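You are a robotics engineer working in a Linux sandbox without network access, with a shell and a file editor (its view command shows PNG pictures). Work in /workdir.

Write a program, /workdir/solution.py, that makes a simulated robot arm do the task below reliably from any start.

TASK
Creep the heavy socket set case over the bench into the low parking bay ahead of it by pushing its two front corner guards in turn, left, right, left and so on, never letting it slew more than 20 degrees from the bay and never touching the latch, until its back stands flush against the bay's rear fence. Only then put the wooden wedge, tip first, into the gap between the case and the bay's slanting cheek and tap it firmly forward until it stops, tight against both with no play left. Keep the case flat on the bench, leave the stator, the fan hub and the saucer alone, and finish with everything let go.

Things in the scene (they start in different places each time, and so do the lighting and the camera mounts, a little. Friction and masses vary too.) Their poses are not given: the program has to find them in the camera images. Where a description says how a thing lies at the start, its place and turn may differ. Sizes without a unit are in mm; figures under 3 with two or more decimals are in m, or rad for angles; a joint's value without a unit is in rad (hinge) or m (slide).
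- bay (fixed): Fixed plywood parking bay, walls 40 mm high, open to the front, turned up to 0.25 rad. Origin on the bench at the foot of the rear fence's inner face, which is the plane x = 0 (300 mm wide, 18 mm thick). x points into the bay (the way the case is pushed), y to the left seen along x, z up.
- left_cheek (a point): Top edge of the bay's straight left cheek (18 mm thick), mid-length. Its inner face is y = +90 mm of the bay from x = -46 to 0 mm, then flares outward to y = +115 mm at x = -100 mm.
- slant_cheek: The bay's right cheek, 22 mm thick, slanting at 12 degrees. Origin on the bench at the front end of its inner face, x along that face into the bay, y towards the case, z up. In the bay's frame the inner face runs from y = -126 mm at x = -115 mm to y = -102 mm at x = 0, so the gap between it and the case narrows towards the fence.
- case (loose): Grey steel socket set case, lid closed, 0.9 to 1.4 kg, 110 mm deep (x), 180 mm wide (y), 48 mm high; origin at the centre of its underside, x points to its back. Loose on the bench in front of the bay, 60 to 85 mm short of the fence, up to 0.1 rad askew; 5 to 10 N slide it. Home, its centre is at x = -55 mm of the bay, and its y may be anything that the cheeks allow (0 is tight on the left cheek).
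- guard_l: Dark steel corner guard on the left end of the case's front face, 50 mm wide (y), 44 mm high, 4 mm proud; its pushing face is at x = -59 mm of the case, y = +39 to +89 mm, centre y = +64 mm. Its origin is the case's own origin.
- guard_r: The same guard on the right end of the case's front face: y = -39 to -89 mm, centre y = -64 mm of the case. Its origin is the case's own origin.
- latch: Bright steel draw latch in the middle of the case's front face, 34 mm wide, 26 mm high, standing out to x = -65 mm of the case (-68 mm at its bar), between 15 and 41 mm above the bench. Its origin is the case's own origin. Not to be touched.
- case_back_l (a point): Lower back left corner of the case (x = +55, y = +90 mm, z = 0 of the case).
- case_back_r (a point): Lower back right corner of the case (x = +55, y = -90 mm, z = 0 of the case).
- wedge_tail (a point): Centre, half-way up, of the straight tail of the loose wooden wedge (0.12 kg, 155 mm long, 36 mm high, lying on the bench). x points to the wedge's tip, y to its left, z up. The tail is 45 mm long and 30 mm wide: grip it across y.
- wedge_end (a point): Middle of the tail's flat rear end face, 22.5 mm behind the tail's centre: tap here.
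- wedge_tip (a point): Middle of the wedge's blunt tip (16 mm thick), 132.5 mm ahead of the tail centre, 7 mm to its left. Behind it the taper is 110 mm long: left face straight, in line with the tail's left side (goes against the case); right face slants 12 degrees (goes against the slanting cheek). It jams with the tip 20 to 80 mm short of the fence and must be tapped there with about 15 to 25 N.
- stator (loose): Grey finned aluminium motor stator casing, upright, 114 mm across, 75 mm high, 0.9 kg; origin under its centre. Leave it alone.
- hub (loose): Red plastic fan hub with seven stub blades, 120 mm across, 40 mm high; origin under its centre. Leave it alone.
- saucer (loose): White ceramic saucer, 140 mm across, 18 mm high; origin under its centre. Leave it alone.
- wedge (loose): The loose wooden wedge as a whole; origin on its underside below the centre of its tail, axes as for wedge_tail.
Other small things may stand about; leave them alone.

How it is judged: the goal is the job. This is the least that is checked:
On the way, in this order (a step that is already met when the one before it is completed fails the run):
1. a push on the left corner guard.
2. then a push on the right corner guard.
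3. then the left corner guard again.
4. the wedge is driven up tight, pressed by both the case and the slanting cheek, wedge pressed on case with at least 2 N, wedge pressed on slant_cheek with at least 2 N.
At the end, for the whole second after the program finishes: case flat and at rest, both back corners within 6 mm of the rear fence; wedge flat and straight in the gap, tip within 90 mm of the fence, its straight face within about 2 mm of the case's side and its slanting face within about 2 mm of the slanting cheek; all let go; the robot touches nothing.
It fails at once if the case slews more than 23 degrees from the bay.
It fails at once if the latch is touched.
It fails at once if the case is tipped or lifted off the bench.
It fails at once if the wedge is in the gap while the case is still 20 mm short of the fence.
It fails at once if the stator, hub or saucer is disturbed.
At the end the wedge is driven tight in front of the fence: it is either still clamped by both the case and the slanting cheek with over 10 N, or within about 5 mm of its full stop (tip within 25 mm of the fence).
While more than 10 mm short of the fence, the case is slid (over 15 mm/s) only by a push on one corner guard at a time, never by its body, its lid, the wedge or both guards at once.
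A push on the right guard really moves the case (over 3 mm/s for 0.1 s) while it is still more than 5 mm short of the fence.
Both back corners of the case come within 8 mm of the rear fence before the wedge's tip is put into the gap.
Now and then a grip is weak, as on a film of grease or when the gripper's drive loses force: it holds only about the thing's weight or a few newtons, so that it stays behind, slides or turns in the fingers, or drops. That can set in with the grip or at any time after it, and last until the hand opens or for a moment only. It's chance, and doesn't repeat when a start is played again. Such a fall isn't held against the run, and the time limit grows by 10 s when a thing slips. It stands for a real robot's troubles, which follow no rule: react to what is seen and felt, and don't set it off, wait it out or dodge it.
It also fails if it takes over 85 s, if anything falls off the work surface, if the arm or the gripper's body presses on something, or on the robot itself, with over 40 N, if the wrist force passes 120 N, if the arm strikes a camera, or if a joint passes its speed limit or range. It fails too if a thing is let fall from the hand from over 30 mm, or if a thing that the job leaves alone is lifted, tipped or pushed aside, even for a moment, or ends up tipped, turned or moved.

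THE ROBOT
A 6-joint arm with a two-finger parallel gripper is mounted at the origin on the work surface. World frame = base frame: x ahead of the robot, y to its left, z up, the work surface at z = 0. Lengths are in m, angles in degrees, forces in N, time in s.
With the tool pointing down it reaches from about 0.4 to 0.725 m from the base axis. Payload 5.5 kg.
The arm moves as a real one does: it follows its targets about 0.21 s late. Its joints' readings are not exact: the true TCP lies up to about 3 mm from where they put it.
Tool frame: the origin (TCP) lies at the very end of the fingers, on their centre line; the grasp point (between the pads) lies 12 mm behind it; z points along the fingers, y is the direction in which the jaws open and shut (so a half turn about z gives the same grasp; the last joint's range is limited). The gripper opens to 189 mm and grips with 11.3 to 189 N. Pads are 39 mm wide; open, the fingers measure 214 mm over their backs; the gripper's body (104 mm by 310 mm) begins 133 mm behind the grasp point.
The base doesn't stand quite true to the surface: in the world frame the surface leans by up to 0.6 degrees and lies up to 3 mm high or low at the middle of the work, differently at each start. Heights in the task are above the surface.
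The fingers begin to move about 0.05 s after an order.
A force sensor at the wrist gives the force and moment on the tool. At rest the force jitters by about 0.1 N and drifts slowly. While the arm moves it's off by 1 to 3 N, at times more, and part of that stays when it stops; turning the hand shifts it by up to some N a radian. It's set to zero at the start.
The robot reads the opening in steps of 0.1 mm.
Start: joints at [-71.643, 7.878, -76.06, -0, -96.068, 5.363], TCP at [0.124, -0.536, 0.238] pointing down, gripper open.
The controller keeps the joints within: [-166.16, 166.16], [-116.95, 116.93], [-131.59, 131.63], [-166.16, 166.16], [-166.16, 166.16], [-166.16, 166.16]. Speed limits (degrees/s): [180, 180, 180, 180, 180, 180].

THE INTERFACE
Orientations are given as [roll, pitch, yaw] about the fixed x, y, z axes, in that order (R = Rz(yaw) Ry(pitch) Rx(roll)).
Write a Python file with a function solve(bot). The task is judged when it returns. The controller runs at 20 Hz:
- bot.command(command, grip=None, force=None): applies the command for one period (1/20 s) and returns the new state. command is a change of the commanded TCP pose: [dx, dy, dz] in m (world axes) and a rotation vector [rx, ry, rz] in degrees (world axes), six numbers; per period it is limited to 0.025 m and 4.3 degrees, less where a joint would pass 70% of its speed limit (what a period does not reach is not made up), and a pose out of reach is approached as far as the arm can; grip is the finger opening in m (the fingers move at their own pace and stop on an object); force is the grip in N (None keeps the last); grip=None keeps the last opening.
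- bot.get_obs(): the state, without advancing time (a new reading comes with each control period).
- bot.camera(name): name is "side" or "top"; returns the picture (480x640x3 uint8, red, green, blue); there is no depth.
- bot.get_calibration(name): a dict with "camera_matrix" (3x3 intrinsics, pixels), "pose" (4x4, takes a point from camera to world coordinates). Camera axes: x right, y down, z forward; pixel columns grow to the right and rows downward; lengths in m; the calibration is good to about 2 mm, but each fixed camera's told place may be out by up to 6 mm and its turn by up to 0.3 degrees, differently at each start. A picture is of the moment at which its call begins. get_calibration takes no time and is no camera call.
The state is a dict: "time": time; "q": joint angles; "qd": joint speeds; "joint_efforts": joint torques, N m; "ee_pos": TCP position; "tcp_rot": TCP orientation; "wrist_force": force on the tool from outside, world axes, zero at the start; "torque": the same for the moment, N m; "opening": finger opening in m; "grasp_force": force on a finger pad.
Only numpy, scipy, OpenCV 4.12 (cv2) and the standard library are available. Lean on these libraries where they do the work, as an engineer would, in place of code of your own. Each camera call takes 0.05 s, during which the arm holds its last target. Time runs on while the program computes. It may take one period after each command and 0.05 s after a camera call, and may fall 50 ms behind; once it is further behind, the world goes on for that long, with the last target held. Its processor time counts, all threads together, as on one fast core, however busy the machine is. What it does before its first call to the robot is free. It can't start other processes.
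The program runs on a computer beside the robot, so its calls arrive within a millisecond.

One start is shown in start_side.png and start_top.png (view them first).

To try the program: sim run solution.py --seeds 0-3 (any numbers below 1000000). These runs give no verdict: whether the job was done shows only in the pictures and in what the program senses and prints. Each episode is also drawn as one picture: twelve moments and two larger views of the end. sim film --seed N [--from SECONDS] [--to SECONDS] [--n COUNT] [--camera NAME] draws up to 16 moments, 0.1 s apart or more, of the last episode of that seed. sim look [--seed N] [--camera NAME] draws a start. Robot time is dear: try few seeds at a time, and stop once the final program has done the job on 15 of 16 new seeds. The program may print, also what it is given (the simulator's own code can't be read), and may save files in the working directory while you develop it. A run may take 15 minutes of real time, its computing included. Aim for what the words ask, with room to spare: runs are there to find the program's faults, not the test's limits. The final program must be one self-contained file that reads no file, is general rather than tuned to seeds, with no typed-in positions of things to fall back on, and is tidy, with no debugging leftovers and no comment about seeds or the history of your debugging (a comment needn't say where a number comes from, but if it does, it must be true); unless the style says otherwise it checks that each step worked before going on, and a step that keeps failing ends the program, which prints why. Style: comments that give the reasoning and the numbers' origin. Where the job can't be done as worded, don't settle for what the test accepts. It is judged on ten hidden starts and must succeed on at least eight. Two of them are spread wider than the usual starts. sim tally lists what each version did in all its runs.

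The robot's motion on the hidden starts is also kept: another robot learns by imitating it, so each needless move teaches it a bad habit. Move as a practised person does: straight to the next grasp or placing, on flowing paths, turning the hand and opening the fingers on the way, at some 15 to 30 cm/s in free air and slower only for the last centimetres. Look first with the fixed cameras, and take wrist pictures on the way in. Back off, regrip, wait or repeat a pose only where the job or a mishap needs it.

View /workdir/start_side.png

View /workdir/start_top.png

```bash
cd /workdir; ls -la; sim --help; sim run --help; sim look --help; sim film --help; nproc; python3 -V
```

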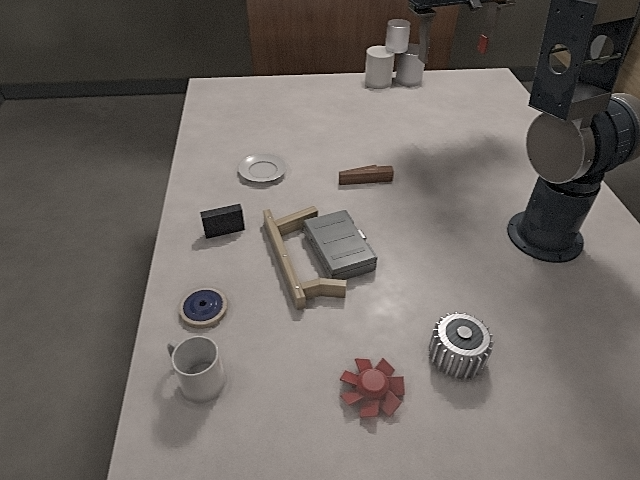

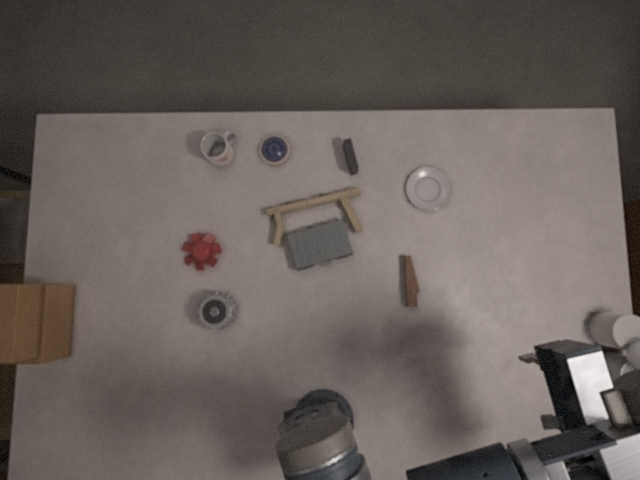

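```text
total 808
drwxr-xr-x  3 agent agent   4096 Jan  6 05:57 .
drwxr-xr-x 23 root  root    4096 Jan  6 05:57 ..
drwxr-xr-x  2 agent agent   4096 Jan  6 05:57 pics
-rw-r--r--  1 agent agent 429081 Jan  1  1970 start_side.png
-rw-r--r--  1 agent agent 382604 Jan  1  1970 start_top.png
usage: sim [-h] {run,look,film,tally} ...

positional arguments:
  {run,look,film,tally}

options:
  -h, --help            show this help message and exit
usage: sim run [-h] [--seeds SEEDS] [--film] program

positional arguments:
  program

options:
  -h, --help     show this help message and exit
  --seeds SEEDS
  --film
usage: sim look [-h] [--seed SEED] [--camera CAMERA]

options:
  -h, --help       show this help message and exit
  --seed SEED
  --camera CAMERA
usage: sim film [-h] [--seed SEED] [--from START] [--to STOP] [--n N]
                [--camera CAMERA]

options:
  -h, --help       show this help message and exit
  --seed SEED
  --from START
  --to STOP
  --n N
  --camera CAMERA
4
Python 3.13.15
```

```bash
cd /workdir; mkdir -p data; cat > probe.py <<'E'
import numpy as np, pickle, time, glob
def solve(bot):
    d={}
    for c in ("top","side"):
        d[c]=[bot.camera(c) for _ in range(3)]
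        d[c+"_cal"]=bot.get_calibration(c)
    d["obs"]=bot.get_obs()
    print(d["obs"], d["top_cal"], d["side_cal"])
    pickle.dump(d,open("/workdir/data/p_%d.pkl"%time.time_ns(),"wb"))
E
time sim run probe.py --seeds 0-0; ls data pics; sim tally; python3 -c "import matplotlib"
```

```text
seed 0: ran (1.6 s)
  peaks (forces smoothed over 0.04 s; joint_speed as a share of its limit): {'wrist_N': 0.05, 'joint_speed': 0.0}
  printed:
    {'time': 0.3, 'q': array([-7.16424284e+01,  7.90553181e+00, -7.60777916e+01,  6.49050877e-03,
           -9.60681836e+01,  5.36287267e+00]), 'qd': array([-0.00191072,  0.05693146, -0.01476848, -0.02584688, -0.02561136,
            0.00486393]), 'joint_efforts': array([-1.18247624e-01, -7.48187998e+01,  4.43287121e+01, -2.63003082e+00,
            1.02913719e-01, -2.14839019e-03]), 'ee_pos': array([ 0.12368856, -0.53571137,  0.23803376]), 'tcp_rot': array([-1.79998388e+02,  5.18848086e-02, -7.70046171e+01]), 'wrist_force': array([-0.09218705,  0.03806349, -0.06535565]), 'torque': array([ 0.01018089,  0.00825411, -0.01233802]), 'grasp_force': 0.0, 'opening': 0.1885} {'camera_matrix': array([[437.43546259,   0.        , 323.19544167],
           [  0.        , 437.43546259, 233.02575369],
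           [  0.        ,   0.        ,   1.        ]]), 'pose': array([[-0.0073289 , -0.99116467,  0.13243442,  0.38171825],
           [-0.99996459,  0.00781198,  0.00312848, -0.02985838],
           [-0.00413541, -0.1324068 , -0.99118683,  1.35804798],
           [ 0.        ,  0.        ,  0.        ,  1.        ]])} {'camera_matrix': array([[484.77555815,   0.        , 325.16019245],
           [  0.        , 484.77555815, 235.48565099],
           [  0.        ,   0.        ,   1.        ]]), 'pose': array([[-0.99162612,  0.07194938, -0.10724233,  0.67905882],
           [ 0.12796659,  0.65922151, -0.74098013,  0.82154173],
           [ 0.01738339, -0.74849869, -0.66290839,  0.8133932 ],
           [ 0.        ,  0.        ,  0.        ,  1.        ]])}
1 run
data:
p_1799215060828356219.pkl

pics:
version 1, probe.py: 1 runs, on seeds 0; peak wrist force 0 N, highest fall 0 mm, largest shift of a thing to be left alone 0 mm
The program as it stands hasn't run.

real	0m3.246s
user	0m0.026s
sys	0m0.009s
Traceback (most recent call last):
  File "<string>", line 1, in <module>
    import matplotlib
ModuleNotFoundError: No module named 'matplotlib'
```

```bash
cd /workdir; sim run probe.py --seeds 1-11 | grep -c ran; ls data pics; cat > m.py <<'E'
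import pickle,glob,cv2,numpy as np
D=[pickle.load(open(f,'rb')) for f in sorted(glob.glob('data/p_*'))]
for c in('top','side'):
    ims=[d[c][0][:,:,::-1] for d in D]
    cv2.imwrite(f'pics/all_{c}.png',np.vstack([np.hstack(ims[i:i+3]) for i in range(0,12,3)]))
for d in D: print(d['top_cal']['pose'][:3,3].round(3),d['side_cal']['pose'][:3,3].round(3),d['top_cal']['camera_matrix'][0].round(1),d['obs']['ee_pos'].round(3))
E
python3 m.py
```

View /workdir/pics/all_top.png

View /workdir/pics/all_side.png

```text
11
data:
p_1799215060828356219.pkl
p_1799215075053843746.pkl
p_1799215075204955429.pkl
p_1799215075454443753.pkl
p_1799215075464343935.pkl
p_1799215079151370150.pkl
p_1799215079426058552.pkl
p_1799215079768704183.pkl
p_1799215080038865279.pkl
p_1799215083528282922.pkl
p_1799215083532053672.pkl
p_1799215083775122952.pkl

pics:
[ 0.382 -0.03   1.358] [0.679 0.822 0.813] [437.4   0.  323.2] [ 0.124 -0.536  0.238]
[ 0.375 -0.016  1.379] [0.65  0.848 0.808] [437.4   0.  323.2] [ 0.124 -0.536  0.238]
[ 0.373 -0.004  1.381] [0.673 0.838 0.848] [437.4   0.  323.2] [ 0.124 -0.536  0.238]
[ 0.375 -0.011  1.378] [0.685 0.841 0.819] [437.4   0.  323.2] [ 0.124 -0.536  0.238]
[ 0.373 -0.022  1.384] [0.699 0.815 0.836] [437.4   0.  323.2] [ 0.124 -0.536  0.238]
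[ 0.354 -0.032  1.361] [0.657 0.815 0.835] [437.4   0.  323.2] [ 0.124 -0.536  0.238]
[ 0.411 -0.028  1.373] [0.685 0.825 0.822] [437.4   0.  323.2] [ 0.124 -0.536  0.238]
[ 0.374 -0.012  1.367] [0.662 0.83  0.832] [437.4   0.  323.2] [ 0.124 -0.536  0.238]
[ 0.401 -0.002  1.373] [0.696 0.828 0.843] [437.4   0.  323.2] [ 0.124 -0.536  0.238]
[ 0.366 -0.015  1.384] [0.682 0.827 0.844] [437.4   0.  323.2] [ 0.124 -0.536  0.238]
[ 0.384 -0.007  1.382] [0.698 0.846 0.824] [437.4   0.  323.2] [ 0.124 -0.536  0.238]
[ 0.41  -0.027  1.389] [0.702 0.842 0.849] [437.4   0.  323.2] [ 0.124 -0.536  0.238]
```

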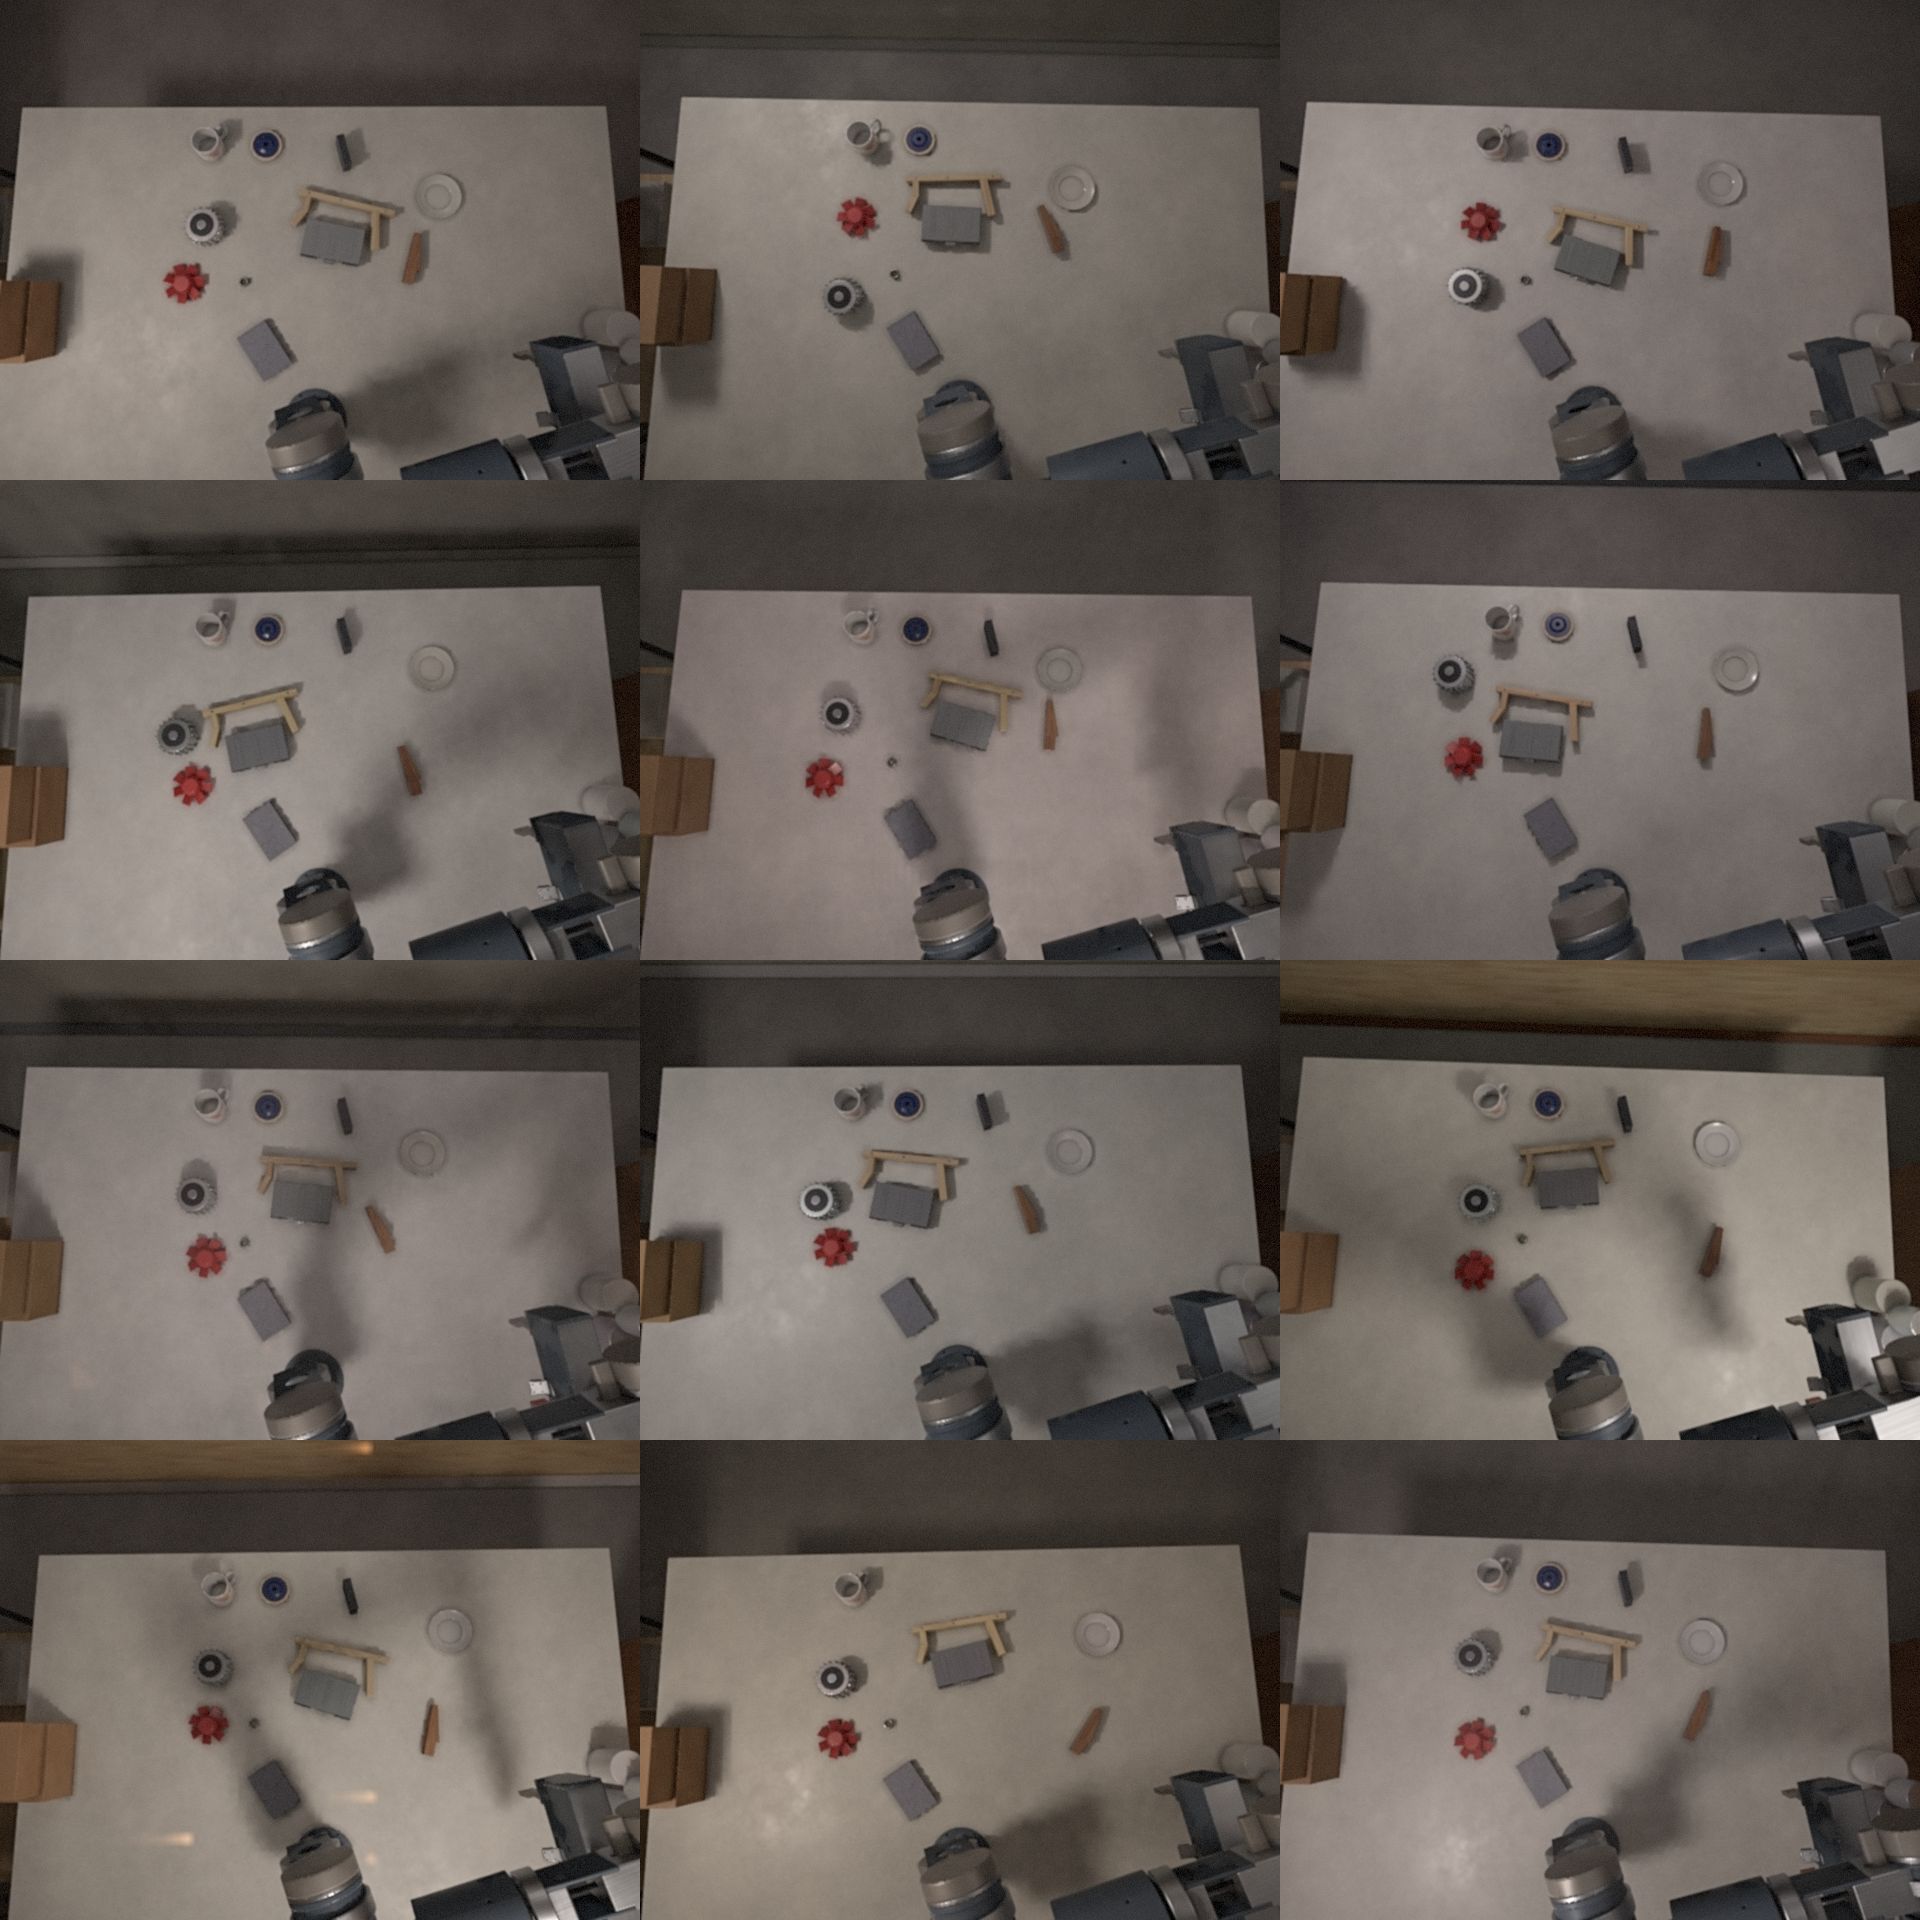

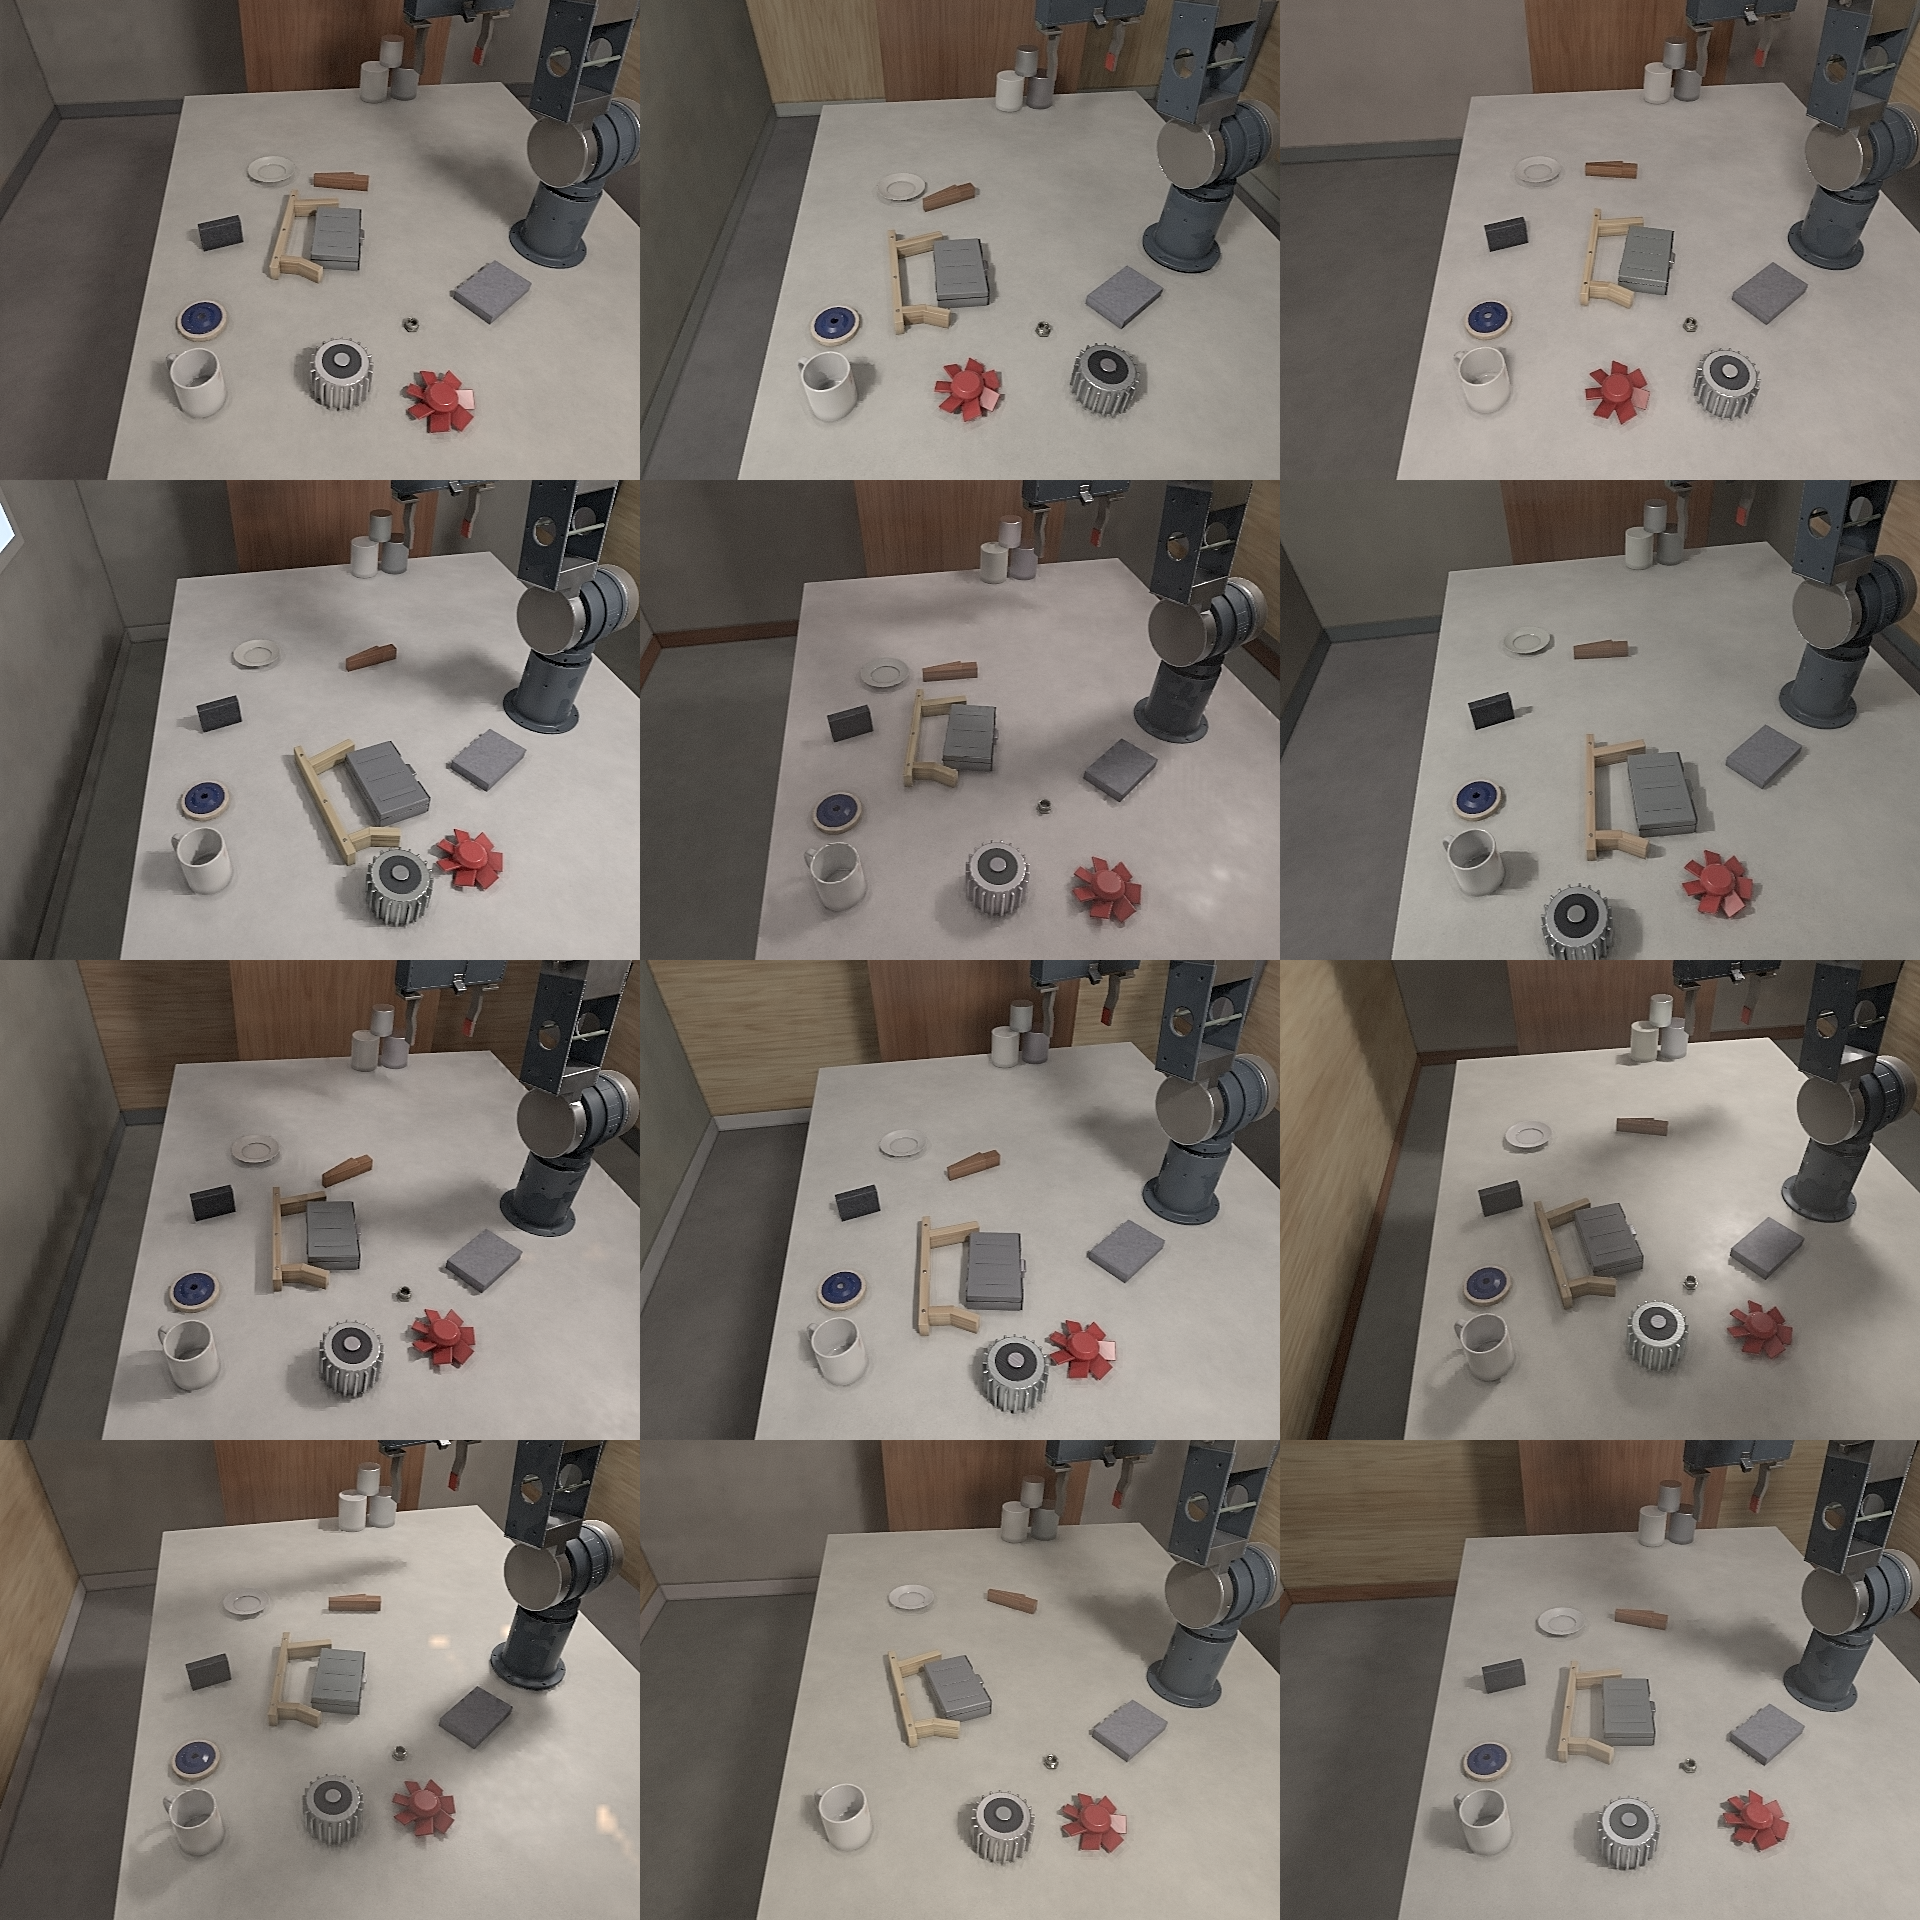

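```bash
cd /workdir; cat > m.py <<'E'
import pickle,glob,cv2,numpy as np
D=[pickle.load(open(f,'rb')) for f in sorted(glob.glob('data/p_*'))]
d=D[0]
a=cv2.resize(d['top'][0][170:300,280:440,::-1],None,fx=6,fy=6,interpolation=cv2.INTER_CUBIC)
b=cv2.resize(d['side'][0][160:290,240:400,::-1],None,fx=6,fy=6,interpolation=cv2.INTER_CUBIC)
d=D[3]
c=cv2.resize(d['top'][0][190:320,180:340,::-1],None,fx=6,fy=6,interpolation=cv2.INTER_CUBIC)
e=cv2.resize(d['side'][0][255:385,280:440,::-1],None,fx=6,fy=6,interpolation=cv2.INTER_CUBIC)
cv2.imwrite('pics/z.png',np.vstack([np.hstack([a,b]),np.hstack([c,e])]))
cv2.imwrite('pics/z2.png',cv2.resize(D[4]['side'][0][0:120,380:520,::-1],None,fx=6,fy=6,interpolation=cv2.INTER_CUBIC))
print((d['top'][0].astype(float)-d['top'][1]).std(),(d['side'][0].astype(float)-d['side'][1]).std())
E
python3 m.py
```

View /workdir/pics/z.png

View /workdir/pics/z2.png

```text
3.535662959526312 3.4017568207314453
```

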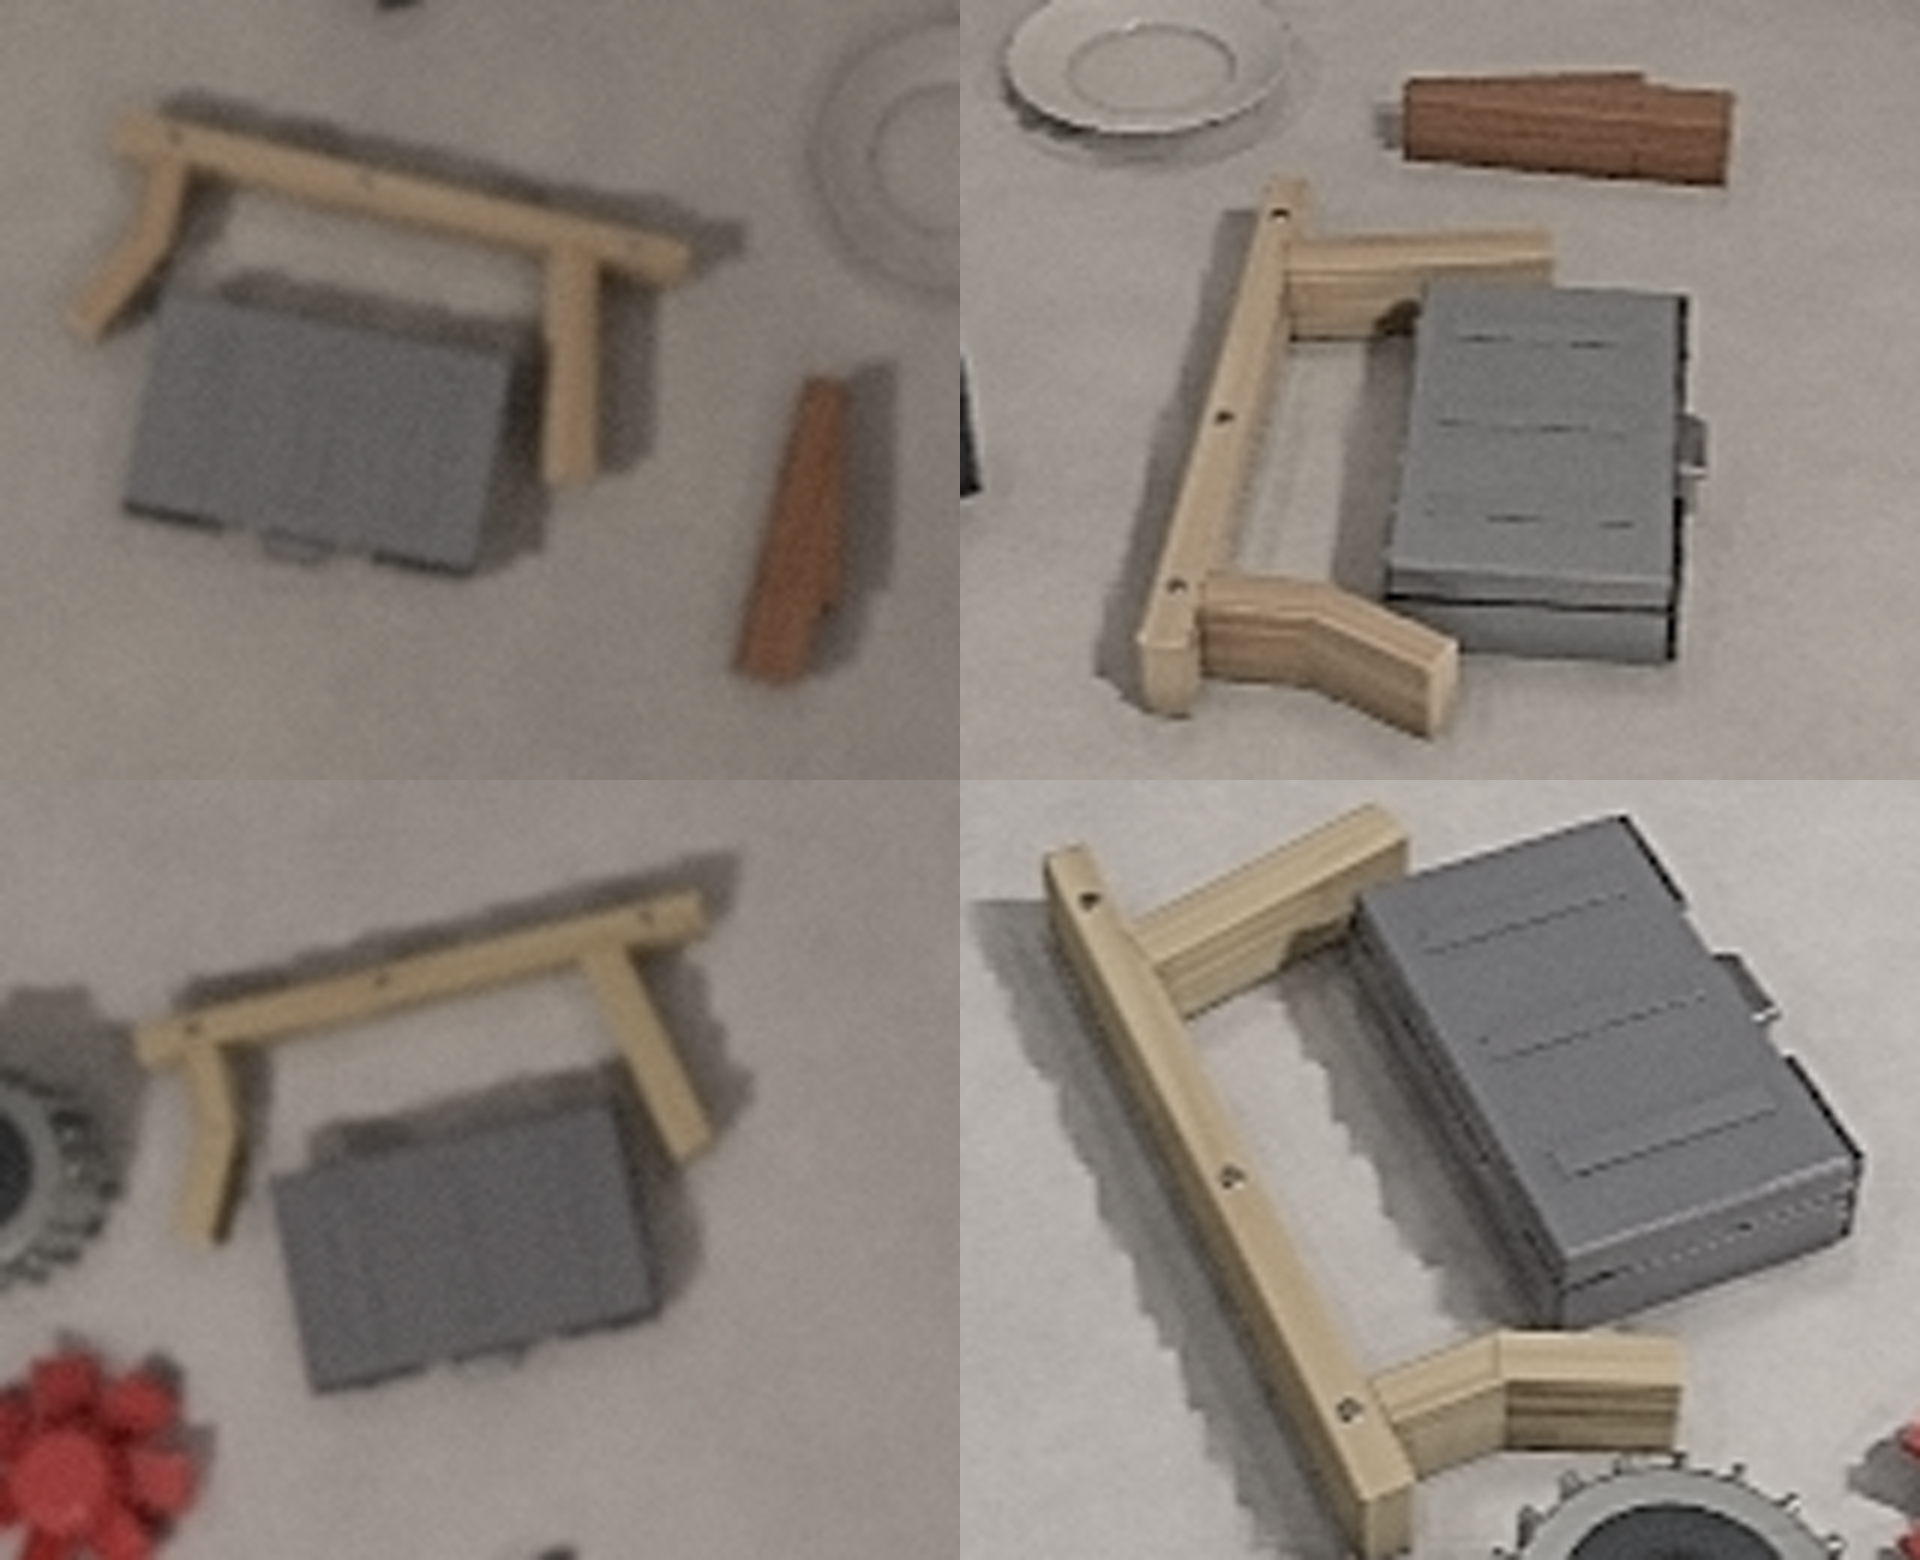

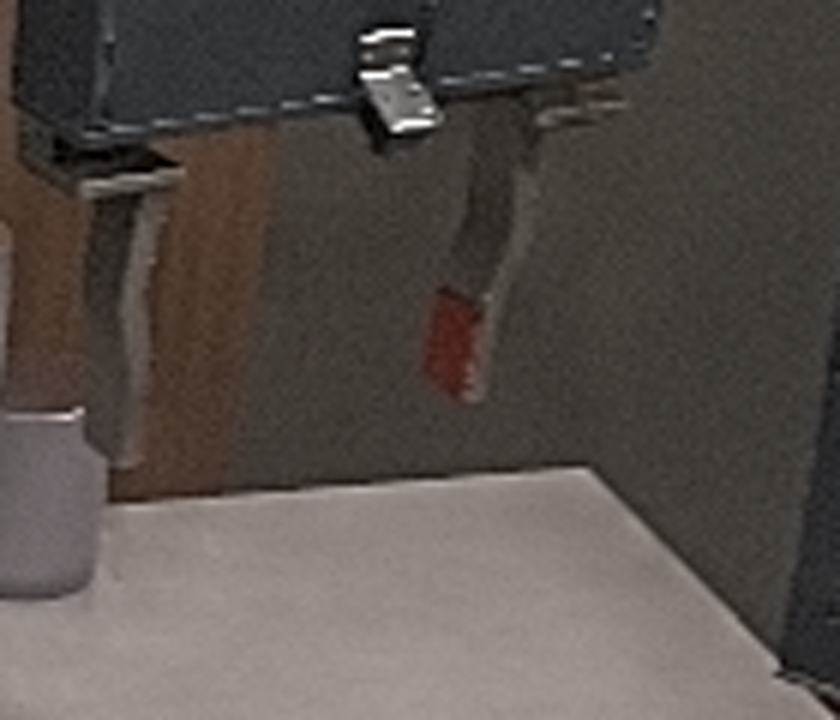

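```bash
cd /workdir; cat > probe2.py <<'E'
import numpy as np, pickle
from scipy.spatial.transform import Rotation as Ro
def solve(bot):
    o=bot.get_obs(); P=o['ee_pos'].copy(); R=Ro.from_euler('xyz',o['tcp_rot'],degrees=True)
    log=[];pics=[]
    def go(p,yaw,T,grip=None,pitch=0,hold=10):
        nonlocal P,R
        R1=Ro.from_euler('xyz',[180,pitch,yaw],degrees=True); rv=(R1*R.inv()).as_rotvec(degrees=True); d=np.array(p)-P
        n=int(T*20); s=np.linspace(0,1,n+1); s=s*s*(3-2*s)
        for ds in list(np.diff(s))+[0]*hold:
            P=P+d*ds
            o=bot.command(np.r_[d*ds,rv*ds],grip=grip); log.append((P.copy(),o))
        R=R1
        pics.append(dict(obs=o,top=bot.camera('top'),side=bot.camera('side')))
        print(p,o['ee_pos'].round(4),o['q'].round(1),o['wrist_force'].round(1),o['opening'])
    go([.47,-.28,.08],0,2,.06)
    go([.47,0.0,.08],0,1.5,0.)
    go([.47,0.0,.08],90,1.5,0.)
    go([.33,-0.1,.06],0,1.5,0.)
    pickle.dump((log,pics,{c:bot.get_calibration(c) for c in('top','side')}),open('/workdir/data/kin.pkl','wb'))
E
sim run probe2.py --seeds 0-0; cat > m.py <<'E'
import pickle,cv2,numpy as np
log,pics,cal=pickle.load(open('data/kin.pkl','rb'))
cv2.imwrite('pics/z.png',np.vstack([np.hstack([p['top'],p['side']]) for p in pics])[:,:,::-1])
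for P,o in log[50:95:2]: print(o['time'],P.round(4),o['ee_pos'].round(4),o['wrist_force'].round(2),o['opening'],o['grasp_force'])
q=np.radians([o['q'] for P,o in log]);p=np.array([o['ee_pos'] for P,o in log])
r=p[:,0]*np.cos(q[:,0])+p[:,1]*np.sin(q[:,0]);a=q[:,1];b=q[:,1]-q[:,2]
from scipy.optimize import least_squares
f=lambda x:np.r_[x[0]+x[1]*np.sin(a)+x[2]*np.sin(b)+x[3]*np.cos(b)-r,x[4]+x[1]*np.cos(a)+x[2]*np.cos(b)-x[3]*np.sin(b)-p[:,2]]
s=least_squares(f,np.zeros(5));print(s.x,np.abs(s.fun).max())
E
python3 m.py
```

View /workdir/pics/z.png

```text
seed 0: ran (10.2 s)
  peaks (forces smoothed over 0.04 s; joint_speed as a share of its limit): {'wrist_N': 2.42, 'joint_speed': 0.47}
  printed:
    [0.47, -0.28, 0.08] [ 0.4695 -0.2804  0.0805] [-25.5   8.6 -93.4   0.  -77.9 -25.4] [-1.4 -0.6  0.1] 0.06
    [0.47, 0.0, 0.08] [ 4.704e-01 -4.000e-04  8.050e-02] [   6.2   -3.2 -105.7    0.   -77.4    6.2] [-1.1 -0.5 -0.2] 0.0005
    [0.47, 0.0, 0.08] [ 4.70e-01 -1.00e-04  8.04e-02] [   6.3   -3.2 -105.7    0.   -77.4  -82.8] [-0.6 -2.1  0.2] 0.0005
    [0.33, -0.1, 0.06] [ 0.3303 -0.0999  0.0605] [  -8.3  -23.6 -124.8    0.   -78.7   -8.4] [-1.1 -0.6 -0. ] 0.0005
seed 0 drawn, picture: /workdir/pics/film_13_0.png
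1 run
2.65 [ 0.47   -0.2791  0.08  ] [ 0.4698 -0.2803  0.0804] [-1.05 -0.61 -0.12] 0.06 0.0
2.75 [ 0.47   -0.2722  0.08  ] [ 0.4701 -0.28    0.0804] [-1.87 -0.89 -0.22] 0.0415 0.0
2.85 [ 0.47   -0.2593  0.08  ] [ 0.4718 -0.2777  0.0809] [-2.07 -2.05 -1.64] 0.012875000000000001 0.0
2.95 [ 0.47   -0.2414  0.08  ] [ 0.4734 -0.2708  0.0822] [-0.49 -2.32  0.71] 0.0015 0.0
3.05 [ 0.47   -0.2195  0.08  ] [ 0.4725 -0.2576  0.0817] [-1.41 -2.65  0.46] 0.0005 0.0
3.15 [ 0.47   -0.1947  0.08  ] [ 0.4719 -0.2399  0.0814] [-1.2  -1.59 -0.64] 0.0005 0.0
3.25 [ 0.47   -0.1678  0.08  ] [ 0.4721 -0.2188  0.0814] [-1.13 -1.85  0.3 ] 0.0005 0.0
3.35 [ 0.47 -0.14  0.08] [ 0.4723 -0.1947  0.0815] [-1.53 -2.3   0.21] 0.0005 0.0
3.45 [ 0.47   -0.1122  0.08  ] [ 0.4725 -0.1686  0.0816] [-1.54 -1.01  0.55] 0.0005 0.0
3.55 [ 0.47   -0.0853  0.08  ] [ 0.4727 -0.1414  0.0816] [-0.73 -1.5  -0.72] 0.0005 0.0
3.65 [ 0.47   -0.0605  0.08  ] [ 0.4727 -0.1142  0.0816] [-1.83 -0.42 -0.48] 0.0005 0.0
3.75 [ 0.47   -0.0386  0.08  ] [ 0.4727 -0.088   0.0815] [-1.17 -0.09 -0.36] 0.0005 0.0
3.85 [ 0.47   -0.0207  0.08  ] [ 0.4726 -0.0637  0.0815] [-0.59  0.08  0.12] 0.0005 0.0
3.95 [ 0.47   -0.0078  0.08  ] [ 0.4725 -0.0423  0.0815] [-1.19  0.93 -0.4 ] 0.0005 0.0
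4.05 [ 0.47   -0.0009  0.08  ] [ 0.4723 -0.0248  0.0814] [-1.11  0.66 -0.03] 0.0005 0.0
4.15 [ 0.47 -0.    0.08] [ 0.4719 -0.0122  0.0813] [-1.28  0.86 -0.11] 0.0005 0.0
4.25 [ 0.47 -0.    0.08] [ 0.4713 -0.0052  0.0809] [-1.2   0.27  0.22] 0.0005 0.0
4.35 [ 0.47 -0.    0.08] [ 0.4708 -0.0021  0.0807] [-1.33 -0.38 -0.24] 0.0005 0.0
4.45 [ 0.47 -0.    0.08] [ 0.4706 -0.0009  0.0806] [-1.24 -0.24 -0.25] 0.0005 0.0
4.55 [ 0.47 -0.    0.08] [ 0.4705 -0.0005  0.0805] [-1.15 -0.37  0.14] 0.0005 0.0
4.75 [ 0.47 -0.    0.08] [ 4.704e-01 -2.000e-04  8.040e-02] [-1.26 -0.87  0.28] 0.0005 0.0
4.85 [ 0.47 -0.    0.08] [ 4.704e-01 -1.000e-04  8.040e-02] [-1.24 -0.91 -0.15] 0.0005 0.0
4.95 [ 0.47 -0.    0.08] [ 4.703e-01 -1.000e-04  8.040e-02] [-1.09 -0.47 -0.1 ] 0.0005 0.0
[ 4.80792237e-04  3.72701718e-01  4.99377138e-01 -8.89065936e-04
 -1.84332692e-01] 0.0027305856727853905
```

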